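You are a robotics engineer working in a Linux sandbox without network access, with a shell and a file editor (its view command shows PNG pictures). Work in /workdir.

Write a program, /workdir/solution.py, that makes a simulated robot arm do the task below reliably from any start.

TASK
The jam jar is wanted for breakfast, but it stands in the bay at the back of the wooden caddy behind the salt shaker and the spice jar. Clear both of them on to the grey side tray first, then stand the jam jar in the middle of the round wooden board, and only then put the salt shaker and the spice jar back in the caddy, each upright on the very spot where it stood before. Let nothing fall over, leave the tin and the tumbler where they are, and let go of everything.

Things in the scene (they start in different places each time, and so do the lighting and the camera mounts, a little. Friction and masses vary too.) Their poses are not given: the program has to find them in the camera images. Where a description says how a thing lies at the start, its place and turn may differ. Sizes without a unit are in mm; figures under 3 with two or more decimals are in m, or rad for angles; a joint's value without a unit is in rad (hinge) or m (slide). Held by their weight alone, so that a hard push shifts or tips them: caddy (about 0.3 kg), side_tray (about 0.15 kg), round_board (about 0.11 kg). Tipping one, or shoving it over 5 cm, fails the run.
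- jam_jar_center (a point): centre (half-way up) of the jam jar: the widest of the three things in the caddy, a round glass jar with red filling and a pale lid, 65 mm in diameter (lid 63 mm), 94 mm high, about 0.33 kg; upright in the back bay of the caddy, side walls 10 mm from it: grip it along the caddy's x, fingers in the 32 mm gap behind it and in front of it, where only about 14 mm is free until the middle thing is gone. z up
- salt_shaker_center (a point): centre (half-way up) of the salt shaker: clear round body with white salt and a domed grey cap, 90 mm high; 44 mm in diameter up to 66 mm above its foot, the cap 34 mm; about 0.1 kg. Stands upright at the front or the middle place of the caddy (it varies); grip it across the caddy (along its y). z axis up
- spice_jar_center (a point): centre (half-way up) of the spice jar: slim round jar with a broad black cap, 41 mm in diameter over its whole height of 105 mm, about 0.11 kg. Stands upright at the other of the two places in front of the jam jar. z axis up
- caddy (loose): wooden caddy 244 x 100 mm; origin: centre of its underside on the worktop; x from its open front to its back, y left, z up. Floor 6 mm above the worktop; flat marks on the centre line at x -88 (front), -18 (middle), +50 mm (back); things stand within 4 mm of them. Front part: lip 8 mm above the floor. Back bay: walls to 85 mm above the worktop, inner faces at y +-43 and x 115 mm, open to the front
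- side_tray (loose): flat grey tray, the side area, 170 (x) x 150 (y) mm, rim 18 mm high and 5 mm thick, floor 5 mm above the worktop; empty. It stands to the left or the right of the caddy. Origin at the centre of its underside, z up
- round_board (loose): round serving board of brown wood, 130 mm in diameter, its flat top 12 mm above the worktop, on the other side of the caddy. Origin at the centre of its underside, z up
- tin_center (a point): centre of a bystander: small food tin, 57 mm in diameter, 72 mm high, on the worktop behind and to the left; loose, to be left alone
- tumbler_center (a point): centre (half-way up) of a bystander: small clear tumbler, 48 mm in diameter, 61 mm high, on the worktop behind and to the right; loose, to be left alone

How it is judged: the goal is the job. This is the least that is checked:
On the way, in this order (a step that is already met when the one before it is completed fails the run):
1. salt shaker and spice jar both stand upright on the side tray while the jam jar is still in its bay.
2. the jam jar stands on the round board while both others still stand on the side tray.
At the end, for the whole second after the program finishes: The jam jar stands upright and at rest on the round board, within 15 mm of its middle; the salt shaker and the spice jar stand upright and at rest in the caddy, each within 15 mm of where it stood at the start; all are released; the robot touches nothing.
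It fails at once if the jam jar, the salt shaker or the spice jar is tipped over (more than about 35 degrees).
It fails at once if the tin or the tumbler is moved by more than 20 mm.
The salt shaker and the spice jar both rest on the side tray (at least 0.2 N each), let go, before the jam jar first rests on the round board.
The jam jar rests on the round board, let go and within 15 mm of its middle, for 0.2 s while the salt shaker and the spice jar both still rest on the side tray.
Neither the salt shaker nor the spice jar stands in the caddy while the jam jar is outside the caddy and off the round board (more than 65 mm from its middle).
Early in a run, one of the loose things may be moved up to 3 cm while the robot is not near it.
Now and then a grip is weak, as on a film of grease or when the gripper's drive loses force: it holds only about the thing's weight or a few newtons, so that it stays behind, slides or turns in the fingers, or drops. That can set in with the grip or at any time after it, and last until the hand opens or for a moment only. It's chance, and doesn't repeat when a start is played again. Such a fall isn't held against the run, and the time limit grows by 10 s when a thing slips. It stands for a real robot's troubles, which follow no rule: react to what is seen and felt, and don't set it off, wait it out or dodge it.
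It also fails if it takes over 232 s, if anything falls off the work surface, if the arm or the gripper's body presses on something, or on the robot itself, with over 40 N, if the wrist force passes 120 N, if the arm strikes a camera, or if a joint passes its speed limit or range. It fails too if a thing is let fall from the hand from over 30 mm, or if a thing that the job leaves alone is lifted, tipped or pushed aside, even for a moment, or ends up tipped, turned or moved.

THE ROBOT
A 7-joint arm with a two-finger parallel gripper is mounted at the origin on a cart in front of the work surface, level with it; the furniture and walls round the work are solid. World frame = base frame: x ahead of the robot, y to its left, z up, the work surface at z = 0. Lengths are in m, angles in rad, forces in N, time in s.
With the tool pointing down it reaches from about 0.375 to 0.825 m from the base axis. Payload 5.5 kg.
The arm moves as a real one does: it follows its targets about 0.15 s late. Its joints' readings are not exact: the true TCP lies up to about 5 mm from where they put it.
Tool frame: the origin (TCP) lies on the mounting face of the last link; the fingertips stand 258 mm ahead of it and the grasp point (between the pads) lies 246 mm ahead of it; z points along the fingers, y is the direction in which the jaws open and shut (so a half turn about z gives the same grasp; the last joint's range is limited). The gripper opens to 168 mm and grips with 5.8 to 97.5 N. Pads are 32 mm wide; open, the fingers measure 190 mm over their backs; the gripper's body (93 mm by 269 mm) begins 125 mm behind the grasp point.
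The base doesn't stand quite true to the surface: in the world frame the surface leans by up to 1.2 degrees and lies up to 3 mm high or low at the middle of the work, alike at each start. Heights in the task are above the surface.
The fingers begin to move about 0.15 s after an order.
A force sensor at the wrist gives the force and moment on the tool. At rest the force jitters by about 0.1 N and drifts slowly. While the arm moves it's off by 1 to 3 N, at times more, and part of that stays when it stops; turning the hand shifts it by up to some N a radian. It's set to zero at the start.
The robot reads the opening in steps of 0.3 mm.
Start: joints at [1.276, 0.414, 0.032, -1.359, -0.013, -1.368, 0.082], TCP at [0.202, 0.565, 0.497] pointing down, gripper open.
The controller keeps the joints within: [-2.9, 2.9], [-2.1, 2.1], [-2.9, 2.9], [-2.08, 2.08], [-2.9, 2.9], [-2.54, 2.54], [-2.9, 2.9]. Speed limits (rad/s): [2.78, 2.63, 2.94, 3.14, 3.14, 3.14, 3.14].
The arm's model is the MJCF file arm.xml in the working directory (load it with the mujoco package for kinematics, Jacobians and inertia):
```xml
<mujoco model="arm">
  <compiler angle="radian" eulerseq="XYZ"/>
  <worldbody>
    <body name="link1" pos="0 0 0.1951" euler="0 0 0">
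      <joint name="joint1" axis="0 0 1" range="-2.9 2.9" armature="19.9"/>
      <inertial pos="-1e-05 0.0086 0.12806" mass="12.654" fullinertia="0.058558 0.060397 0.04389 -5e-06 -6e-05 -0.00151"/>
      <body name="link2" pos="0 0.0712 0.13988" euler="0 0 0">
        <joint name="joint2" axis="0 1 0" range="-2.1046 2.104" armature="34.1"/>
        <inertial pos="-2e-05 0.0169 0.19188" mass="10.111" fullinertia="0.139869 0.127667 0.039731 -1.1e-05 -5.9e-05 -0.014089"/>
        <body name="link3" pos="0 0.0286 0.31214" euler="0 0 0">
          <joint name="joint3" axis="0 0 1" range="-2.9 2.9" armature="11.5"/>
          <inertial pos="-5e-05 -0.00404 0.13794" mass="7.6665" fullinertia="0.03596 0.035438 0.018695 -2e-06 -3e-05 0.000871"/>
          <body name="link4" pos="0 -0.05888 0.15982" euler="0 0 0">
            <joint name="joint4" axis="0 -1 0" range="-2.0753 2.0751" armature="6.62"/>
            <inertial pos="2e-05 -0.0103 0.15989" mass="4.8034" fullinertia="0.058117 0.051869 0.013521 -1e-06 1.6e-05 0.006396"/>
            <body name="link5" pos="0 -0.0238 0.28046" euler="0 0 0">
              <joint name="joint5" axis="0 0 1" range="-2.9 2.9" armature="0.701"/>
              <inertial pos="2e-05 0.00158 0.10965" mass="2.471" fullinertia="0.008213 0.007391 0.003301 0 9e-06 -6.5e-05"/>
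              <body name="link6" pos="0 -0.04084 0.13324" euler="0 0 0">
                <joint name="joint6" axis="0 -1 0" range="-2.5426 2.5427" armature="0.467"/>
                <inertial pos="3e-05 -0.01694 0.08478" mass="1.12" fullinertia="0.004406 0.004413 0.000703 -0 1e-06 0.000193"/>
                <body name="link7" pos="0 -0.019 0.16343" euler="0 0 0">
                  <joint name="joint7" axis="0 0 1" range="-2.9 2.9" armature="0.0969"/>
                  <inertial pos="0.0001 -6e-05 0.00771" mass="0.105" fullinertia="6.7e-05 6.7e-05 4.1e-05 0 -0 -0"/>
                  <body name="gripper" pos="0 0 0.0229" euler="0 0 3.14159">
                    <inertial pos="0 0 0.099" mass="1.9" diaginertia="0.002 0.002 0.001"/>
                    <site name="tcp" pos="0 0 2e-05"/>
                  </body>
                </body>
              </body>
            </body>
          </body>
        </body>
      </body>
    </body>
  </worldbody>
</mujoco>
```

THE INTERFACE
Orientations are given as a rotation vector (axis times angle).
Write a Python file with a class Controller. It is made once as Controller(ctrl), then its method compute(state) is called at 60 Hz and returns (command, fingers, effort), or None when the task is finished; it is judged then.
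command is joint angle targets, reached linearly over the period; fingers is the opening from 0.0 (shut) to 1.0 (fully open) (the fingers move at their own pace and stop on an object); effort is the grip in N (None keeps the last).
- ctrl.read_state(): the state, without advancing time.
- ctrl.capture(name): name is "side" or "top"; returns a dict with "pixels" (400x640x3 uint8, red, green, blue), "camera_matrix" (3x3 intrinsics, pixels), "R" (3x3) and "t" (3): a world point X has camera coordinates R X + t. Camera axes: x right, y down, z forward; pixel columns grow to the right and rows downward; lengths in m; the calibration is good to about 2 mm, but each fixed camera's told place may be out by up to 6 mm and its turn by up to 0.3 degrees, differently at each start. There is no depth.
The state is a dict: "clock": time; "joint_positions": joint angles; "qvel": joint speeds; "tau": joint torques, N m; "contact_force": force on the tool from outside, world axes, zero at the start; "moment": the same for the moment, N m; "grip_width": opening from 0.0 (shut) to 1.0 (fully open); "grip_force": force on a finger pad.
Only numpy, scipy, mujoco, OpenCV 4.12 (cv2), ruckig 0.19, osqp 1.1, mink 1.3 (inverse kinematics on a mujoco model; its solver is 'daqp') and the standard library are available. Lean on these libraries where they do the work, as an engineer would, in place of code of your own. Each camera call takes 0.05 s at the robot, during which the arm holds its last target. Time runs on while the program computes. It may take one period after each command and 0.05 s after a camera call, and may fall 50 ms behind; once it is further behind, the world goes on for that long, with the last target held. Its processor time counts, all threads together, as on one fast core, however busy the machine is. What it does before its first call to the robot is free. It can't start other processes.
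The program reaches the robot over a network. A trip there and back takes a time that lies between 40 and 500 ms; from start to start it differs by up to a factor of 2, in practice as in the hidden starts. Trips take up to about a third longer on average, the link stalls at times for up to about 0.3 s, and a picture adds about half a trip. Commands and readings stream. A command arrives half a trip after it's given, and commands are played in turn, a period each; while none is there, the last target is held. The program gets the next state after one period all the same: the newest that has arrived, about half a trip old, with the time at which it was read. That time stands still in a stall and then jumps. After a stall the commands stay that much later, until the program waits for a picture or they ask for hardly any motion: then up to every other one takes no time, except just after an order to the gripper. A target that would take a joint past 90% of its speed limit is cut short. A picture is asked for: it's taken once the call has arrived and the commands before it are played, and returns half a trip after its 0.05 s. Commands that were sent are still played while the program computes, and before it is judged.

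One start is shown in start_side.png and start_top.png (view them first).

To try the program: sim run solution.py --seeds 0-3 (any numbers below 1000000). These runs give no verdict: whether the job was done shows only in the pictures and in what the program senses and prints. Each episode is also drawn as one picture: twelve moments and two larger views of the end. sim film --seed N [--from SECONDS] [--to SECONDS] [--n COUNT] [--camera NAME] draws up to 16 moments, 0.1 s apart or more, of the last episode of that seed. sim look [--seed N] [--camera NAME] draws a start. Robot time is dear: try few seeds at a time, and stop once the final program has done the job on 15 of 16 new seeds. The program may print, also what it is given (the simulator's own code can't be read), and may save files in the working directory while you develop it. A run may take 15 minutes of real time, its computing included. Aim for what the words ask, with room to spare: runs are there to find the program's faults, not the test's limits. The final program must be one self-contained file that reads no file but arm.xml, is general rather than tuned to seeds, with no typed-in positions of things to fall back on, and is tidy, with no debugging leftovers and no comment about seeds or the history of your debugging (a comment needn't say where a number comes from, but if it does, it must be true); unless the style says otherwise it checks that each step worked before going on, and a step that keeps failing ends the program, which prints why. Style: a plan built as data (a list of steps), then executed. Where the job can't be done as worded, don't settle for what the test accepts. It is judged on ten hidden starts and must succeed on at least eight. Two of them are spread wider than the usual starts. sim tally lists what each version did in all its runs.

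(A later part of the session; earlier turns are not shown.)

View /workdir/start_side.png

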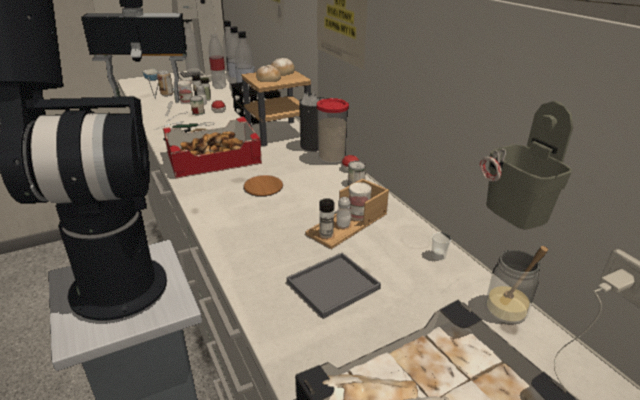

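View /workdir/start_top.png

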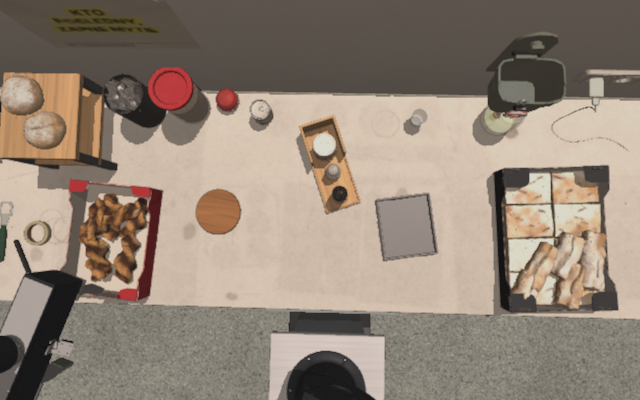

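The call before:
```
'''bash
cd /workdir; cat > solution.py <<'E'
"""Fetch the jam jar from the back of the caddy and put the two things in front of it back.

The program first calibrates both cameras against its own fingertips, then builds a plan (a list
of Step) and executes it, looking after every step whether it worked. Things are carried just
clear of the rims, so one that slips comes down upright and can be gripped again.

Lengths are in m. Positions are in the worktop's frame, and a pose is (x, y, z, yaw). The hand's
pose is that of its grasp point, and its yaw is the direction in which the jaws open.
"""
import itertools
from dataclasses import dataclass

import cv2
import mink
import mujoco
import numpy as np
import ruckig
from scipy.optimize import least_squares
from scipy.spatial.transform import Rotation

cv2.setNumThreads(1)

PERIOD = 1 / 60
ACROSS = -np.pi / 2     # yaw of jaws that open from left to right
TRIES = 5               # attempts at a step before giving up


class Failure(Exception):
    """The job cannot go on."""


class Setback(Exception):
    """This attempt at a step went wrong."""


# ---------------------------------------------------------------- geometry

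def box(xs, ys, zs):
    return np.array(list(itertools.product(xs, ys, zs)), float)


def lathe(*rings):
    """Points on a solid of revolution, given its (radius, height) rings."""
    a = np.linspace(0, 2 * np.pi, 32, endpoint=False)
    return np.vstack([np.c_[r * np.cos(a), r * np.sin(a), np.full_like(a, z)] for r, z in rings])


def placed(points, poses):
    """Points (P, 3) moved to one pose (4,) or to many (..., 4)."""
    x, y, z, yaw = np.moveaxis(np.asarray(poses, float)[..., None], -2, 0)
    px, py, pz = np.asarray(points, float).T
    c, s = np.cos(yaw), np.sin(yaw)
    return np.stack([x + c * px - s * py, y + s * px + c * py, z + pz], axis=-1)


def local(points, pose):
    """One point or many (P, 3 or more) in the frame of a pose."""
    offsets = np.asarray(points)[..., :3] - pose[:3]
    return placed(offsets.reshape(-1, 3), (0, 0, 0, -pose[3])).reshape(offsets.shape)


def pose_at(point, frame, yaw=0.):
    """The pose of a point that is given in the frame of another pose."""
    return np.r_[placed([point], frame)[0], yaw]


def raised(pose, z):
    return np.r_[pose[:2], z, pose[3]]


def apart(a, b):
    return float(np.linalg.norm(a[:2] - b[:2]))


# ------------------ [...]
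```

```text
[0.44, 0.26, 0.16, -3.141592653589793] T 2.9 err 0.0 mm v 1.50 [ 0.912  0.681 -0.    -1.402 -0.353 -1.555  2.578] 0.5 ms
[0.44, 0, 0.16, -3.141592653589793] T 1.1 err 0.0 mm v 0.96 [ 0.575  0.382 -0.    -1.927 -0.525 -1.237  2.425] 0.5 ms
[0.44, -0.26, 0.16, -3.141592653589793] T 1.1 err 0.2 mm v 1.05 [ 0.247  0.341 -0.259 -2.055 -0.688 -0.886  2.053] 0.5 ms
[-0.    -0.565 -0.825]
[0.44, -0.12, 0.16, -3.37] T 1.2 err 0.2 mm v 1.48 [-0.172  0.202 -0.    -1.887  0.    -1.052  1.627] 0.5 ms
[0.44, 0, 0.16, -3.37] T 0.8 err 0.0 mm v 0.67 [ 0.097  0.171  0.    -1.926 -0.    -1.045  1.896] 0.6 ms
[ 0.22   0.4    0.22  -1.571] T 2.1 err 0.0 mm v 0.77 [ 1.162  0.146  0.    -1.794 -0.    -1.201  1.162] 0.8 ms
[0.44, 0, 0.148, -1.5707963267948966] T 1.4 err 0.0 mm v 1.27 [ 0.097  0.185 -0.    -1.943  0.    -1.014  0.097] 0.5 ms
[0.44, 0, 0.046, -1.5707963267948966] T 2.0 err 0.0 mm v 0.18 [ 0.097  0.336  0.    -2.054 -0.    -0.752  0.097] 0.7 ms
[0.44, 0.1, 0.07, -1.5707963267948966] T 1.4 err 0.0 mm v 0.26 [ 0.318  0.314  0.    -2.005 -0.    -0.823  0.318] 0.3 ms
[0.44, 0.1, 0.148, -1.5707963267948966] T 1.0 err 0.0 mm v 0.41 [ 0.318  0.206  0.    -1.915 -0.    -1.02   0.318] 0.6 ms
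[ 0.22   0.4    0.22  -1.571] T 1.3 err 0.0 mm v 1.22 [ 1.162  0.146  0.    -1.794 -0.    -1.201  1.162] 0.5 ms
[0.41, 0, 0.148, -1.5707963267948966] T 1.4 err 0.0 mm v 1.30 [ 0.104  0.126 -0.    -2.014  0.    -1.002  0.104] 0.4 ms
[0.41, 0, 0.046, -1.5707963267948966] T 2.0 err 0.2 mm v 0.33 [ 0.329  0.363 -0.266 -2.055  0.139 -0.74  -0.024] 0.4 ms
[0.41, 0.1, 0.07, -1.5707963267948966] T 1.4 err 0.2 mm v 0.40 [ 0.412  0.285 -0.084 -2.055  0.033 -0.803  0.309] 0.4 ms
[0.41, 0.1, 0.148, -1.5707963267948966] T 1.0 err 0.1 mm v 0.49 [ 0.341  0.15   0.    -1.986 -0.    -1.006  0.341] 0.4 ms
[ 0.22   0.4    0.22  -1.571] T 1.2 err 0.0 mm v 1.25 [ 1.162  0.146  0.    -1.794 -0.    -1.201  1.162] 0.5 ms
[0.38, 0, 0.148, -1.5707963267948966] T 1.4 err 0.1 mm v 1.32 [ 0.225  0.092 -0.119 -2.055  0.013 -0.995  0.1  ] 0.5 ms
[0.38, 0, 0.046, -1.5707963267948966] T 2.0 err 0.4 mm v 0.39 [ 0.566  0.423 -0.543 -2.055  0.319 -0.744 -0.175] 0.6 ms
[0.38, 0.1, 0.07, -1.5707963267948966] T 1.4 err 0.4 mm v 0.48 [ 0.675  0.317 -0.357 -2.055  0.153 -0.794  0.226] 0.5 ms
[0.38, 0.1, 0.148, -1.5707963267948966] T 1.0 err 0.3 mm v 0.79 [ 0.366  0.092 -0.    -2.053  0.    -0.997  0.366] 0.5 ms
[ 0.22   0.4    0.22  -1.571] T 1.2 err 0.0 mm v 1.26 [ 1.162  0.146  0.    -1.794 -0.    -1.201  1.162] 0.5 ms
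[0.33, -0.33, 0.148, -1.5707963267948966] T 1.9 err 0.0 mm v 1.38 [-0.694  0.236 -0.    -1.877  0.    -1.029 -0.694] 0.5 ms
[ 0.22   0.4    0.22  -1.571] T 1.9 err 0.0 mm v 1.38 [ 1.162  0.146  0.    -1.794 -0.    -1.201  1.162] 0.6 ms
[0.75, 0, 0.148, -1.5707963267948966] T 1.8 err 0.0 mm v 0.92 [ 0.057  0.813  0.    -0.951 -0.    -1.378  0.057] 0.6 ms
0 {'salt': [-87.0, -2.0], 'spice': [-19.0, 1.0], 'jam': [49.0, 2.0]}
    salt [-0.04  0.  ] yaw -1.57 -1.57 room 0.089 0.051 3 clr 0.026 0.03s
    spice [0.04 0.03] yaw -1.57 -1.92 room 0.066 0.040 4 clr 0.015 0.03s
    jam [0. 0.] yaw -3.05 -1.57 room -0.018 0.094 4 clr 0.009 0.03s
1 {'salt': [-19.0, 1.0], 'spice': [-87.0, -2.0], 'jam': [51.0, -2.0]}
    spice [-0.04  0.  ] yaw -1.57 -1.57 room 0.166 0.204 2 clr 0.026 0.03s
    salt [0.04 0.  ] yaw -1.57 -1.57 room 0.134 0.124 4 clr 0.015 0.03s
    jam [0. 0.] yaw -3.14 -1.57 room 0.104 0.184 5 clr 0.009 0.02s
2 {'salt': [-87.0, -2.0], 'spice': [-19.0, 2.0], 'jam': [50.0, 0.0]}
    salt [0.04 0.  ] yaw -1.57 -1.57 room 0.196 0.050 3 clr 0.026 0.03s
    spice [-0.04  0.  ] yaw -1.57 -1.57 room 0.163 0.127 4 clr 0.017 0.02s
    jam [0. 0.] yaw -3.14 -1.57 room 0.045 0.139 4 clr 0.010 0.02s
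3 {'salt': [-16.0, -1.0], 'spice': [-86.0, 1.0], 'jam': [50.0, 2.0]}
    spice [0.04 0.  ] yaw -1.57 -1.75 room 0.085 0.036 3 clr 0.028 0.03s
    salt [-0.04  0.  ] yaw -1.57 -1.57 room 0.072 0.080 4 clr 0.012 0.03s
    jam [0. 0.] yaw -3.14 -1.57 room 0.030 0.161 4 clr 0.009 0.03s
4 {'salt': [-85.0, -2.0], 'spice': [-16.0, 1.0], 'jam': [51.0, 2.0]}
    salt [0.04 0.  ] yaw -1.57 -2.01 room 0.157 0.037 3 clr 0.027 0.03s
    spice [-0.04  0.  ] yaw -1.57 -1.66 room 0.100 0.043 4 clr 0.014 0.02s
    jam [0. 0.] yaw -3.14 -1.57 room -0.024 0.057 4 clr 0.008 0.03s
5 {'salt': [-18.0, 3.0], 'spice': [-88.0, 0.0], 'jam': [51.0, 1.0]}
    spice [-0.04  0.  ] yaw -1.57 -1.57 room 0.197 0.320 2 clr 0.028 0.03s
    salt [0.04 0.  ] yaw -1.57 -1.57 room 0.138 0.243 4 clr 0.014 0.02s
    jam [0. 0.] yaw -3.14 -1.57 room 0.003 0.081 4 clr 0.009 0.03s
6 {'salt': [-89.0, 3.0], 'spice': [-20.0, -2.0], 'jam': [53.0, 1.0]}
    salt [-0.04  0.03] yaw -1.57 -1.57 room 0.136 0.074 2 clr 0.027 0.03s
    spice [ 0.02 -0.03] yaw -1.57 -1.31 room 0.108 0.041 4 clr 0.020 0.03s
    jam [0. 0.] yaw -3.14 -1.57 room -0.029 0.047 5 clr 0.009 0.02s
7 {'salt': [-87.0, 1.0], 'spice': [-24.0, 1.0], 'jam': [49.0, -1.0]}
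    salt [-0.04  0.  ] yaw -1.57 -1.57 room 0.187 0.042 3 clr 0.021 0.03s
    spice [0.04 0.03] yaw -1.57 -1.92 room 0.124 0.040 4 clr 0.020 0.03s
    jam [0. 0.] yaw -3.14 -1.57 room 0.027 0.202 4 clr 0.010 0.03s
8 {'salt': [-88.0, 0.0], 'spice': [-19.0, -1.0], 'jam': [49.0, 2.0]}
    salt [-0.04  0.  ] yaw -1.57 -1.57 room 0.219 0.223 2 clr 0.026 0.03s
    spice [0.04 0.  ] yaw -1.57 -1.57 room 0.154 0.143 4 clr 0.015 0.02s
    jam [0. 0.] yaw -3.14 -1.57 room 0.118 0.269 4 clr 0.009 0.02s
9 {'salt': [-86.0, -1.0], 'spice': [-16.0, 2.0], 'jam': [52.0, 2.0]}
    salt [0.04 0.  ] yaw -1.57 -1.57 room 0.199 0.176 2 clr 0.028 0.02s
    spice [-0.04  0.  ] yaw -1.57 -1.57 room 0.130 0.254 4 clr 0.015 0.02s
    jam [0. 0.] yaw -3.14 -1.57 room 0.106 0.270 4 clr 0.009 0.02s
10 {'salt': [-86.0, -1.0], 'spice': [-17.0, -2.0], 'jam': [50.0, 1.0]}
    salt [-0.04  0.  ] yaw -1.57 -1.57 room 0.135 0.180 2 clr 0.026 0.03s
    spice [0.04 0.  ] yaw -1.57 -1.57 room 0.066 0.101 4 clr 0.014 0.02s
    jam [0. 0.] yaw -3.14 -1.57 room -0.026 0.169 4 clr 0.010 0.02s
11 {'salt': [-88.0, 1.0], 'spice': [-19.0, 0.0], 'jam': [50.0, -2.0]}
    salt [-0.04  0.  ] yaw -1.57 -1.57 room 0.173 0.251 2 clr 0.026 0.02s
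    spice [0.04 0.  ] yaw -1.57 -1.57 room 0.136 0.173 4 clr 0.016 0.02s
    jam [0. 0.] yaw -3.14 -1.83 room 0.010 0.050 5 clr 0.009 0.02s
12 {'salt': [-85.0, -0.0], 'spice': [-17.0, 1.0], 'jam': [49.0, -2.0]}
    salt [-0.04 -0.03] yaw -1.57 -1.57 room 0.293 0.225 3 clr 0.026 0.03s
    spice [0.04 0.  ] yaw -1.57 -1.57 room 0.225 0.140 4 clr 0.013 0.02s
    jam [0. 0.] yaw -3.14 -1.57 room 0.089 0.331 4 clr 0.009 0.02s
13 {'salt': [-89.0, 1.0], 'spice': [-16.0, -3.0], 'jam': [50.0, 1.0]}
    salt [-0.02 -0.03] yaw -1.57 -1.57 room 0.266 0.213 3 clr 0.030 0.02s
    spice [0.04 0.03] yaw -1.57 -1.57 room 0.194 0.139 4 clr 0.013 0.02s
    jam [0. 0.] yaw -3.14 -1.57 room 0.110 0.317 4 clr 0.010 0.02s
14 {'salt': [-16.0, -0.0], 'spice': [-88.0, 3.0], 'jam': [50.0, -1.0]}
    spice [0.02 0.03] yaw -1.57 -1.57 room 0.100 0.061 3 clr 0.030 0.03s
    salt [-0.04 -0.03] yaw -1.66 -1.57 room 0.045 0.113 4 clr 0.012 0.03s
    jam [0. 0.] yaw -3.14 -1.83 room -0.021 0.040 5 clr 0.010 0.02s
15 {'salt': [-89.0, 0.0], 'spice': [-18.0, -2.0], 'jam': [52.0, -3.0]}
    salt [-0.04  0.  ] yaw -1.57 -1.57 room 0.235 0.270 2 clr 0.029 0.03s
    spice [0.04 0.  ] yaw -1.57 -1.57 room 0.214 0.190 4 clr 0.017 0.03s
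    jam [0. 0.] yaw -3.14 -1.57 room 0.097 0.175 5 clr 0.007 0.02s
```

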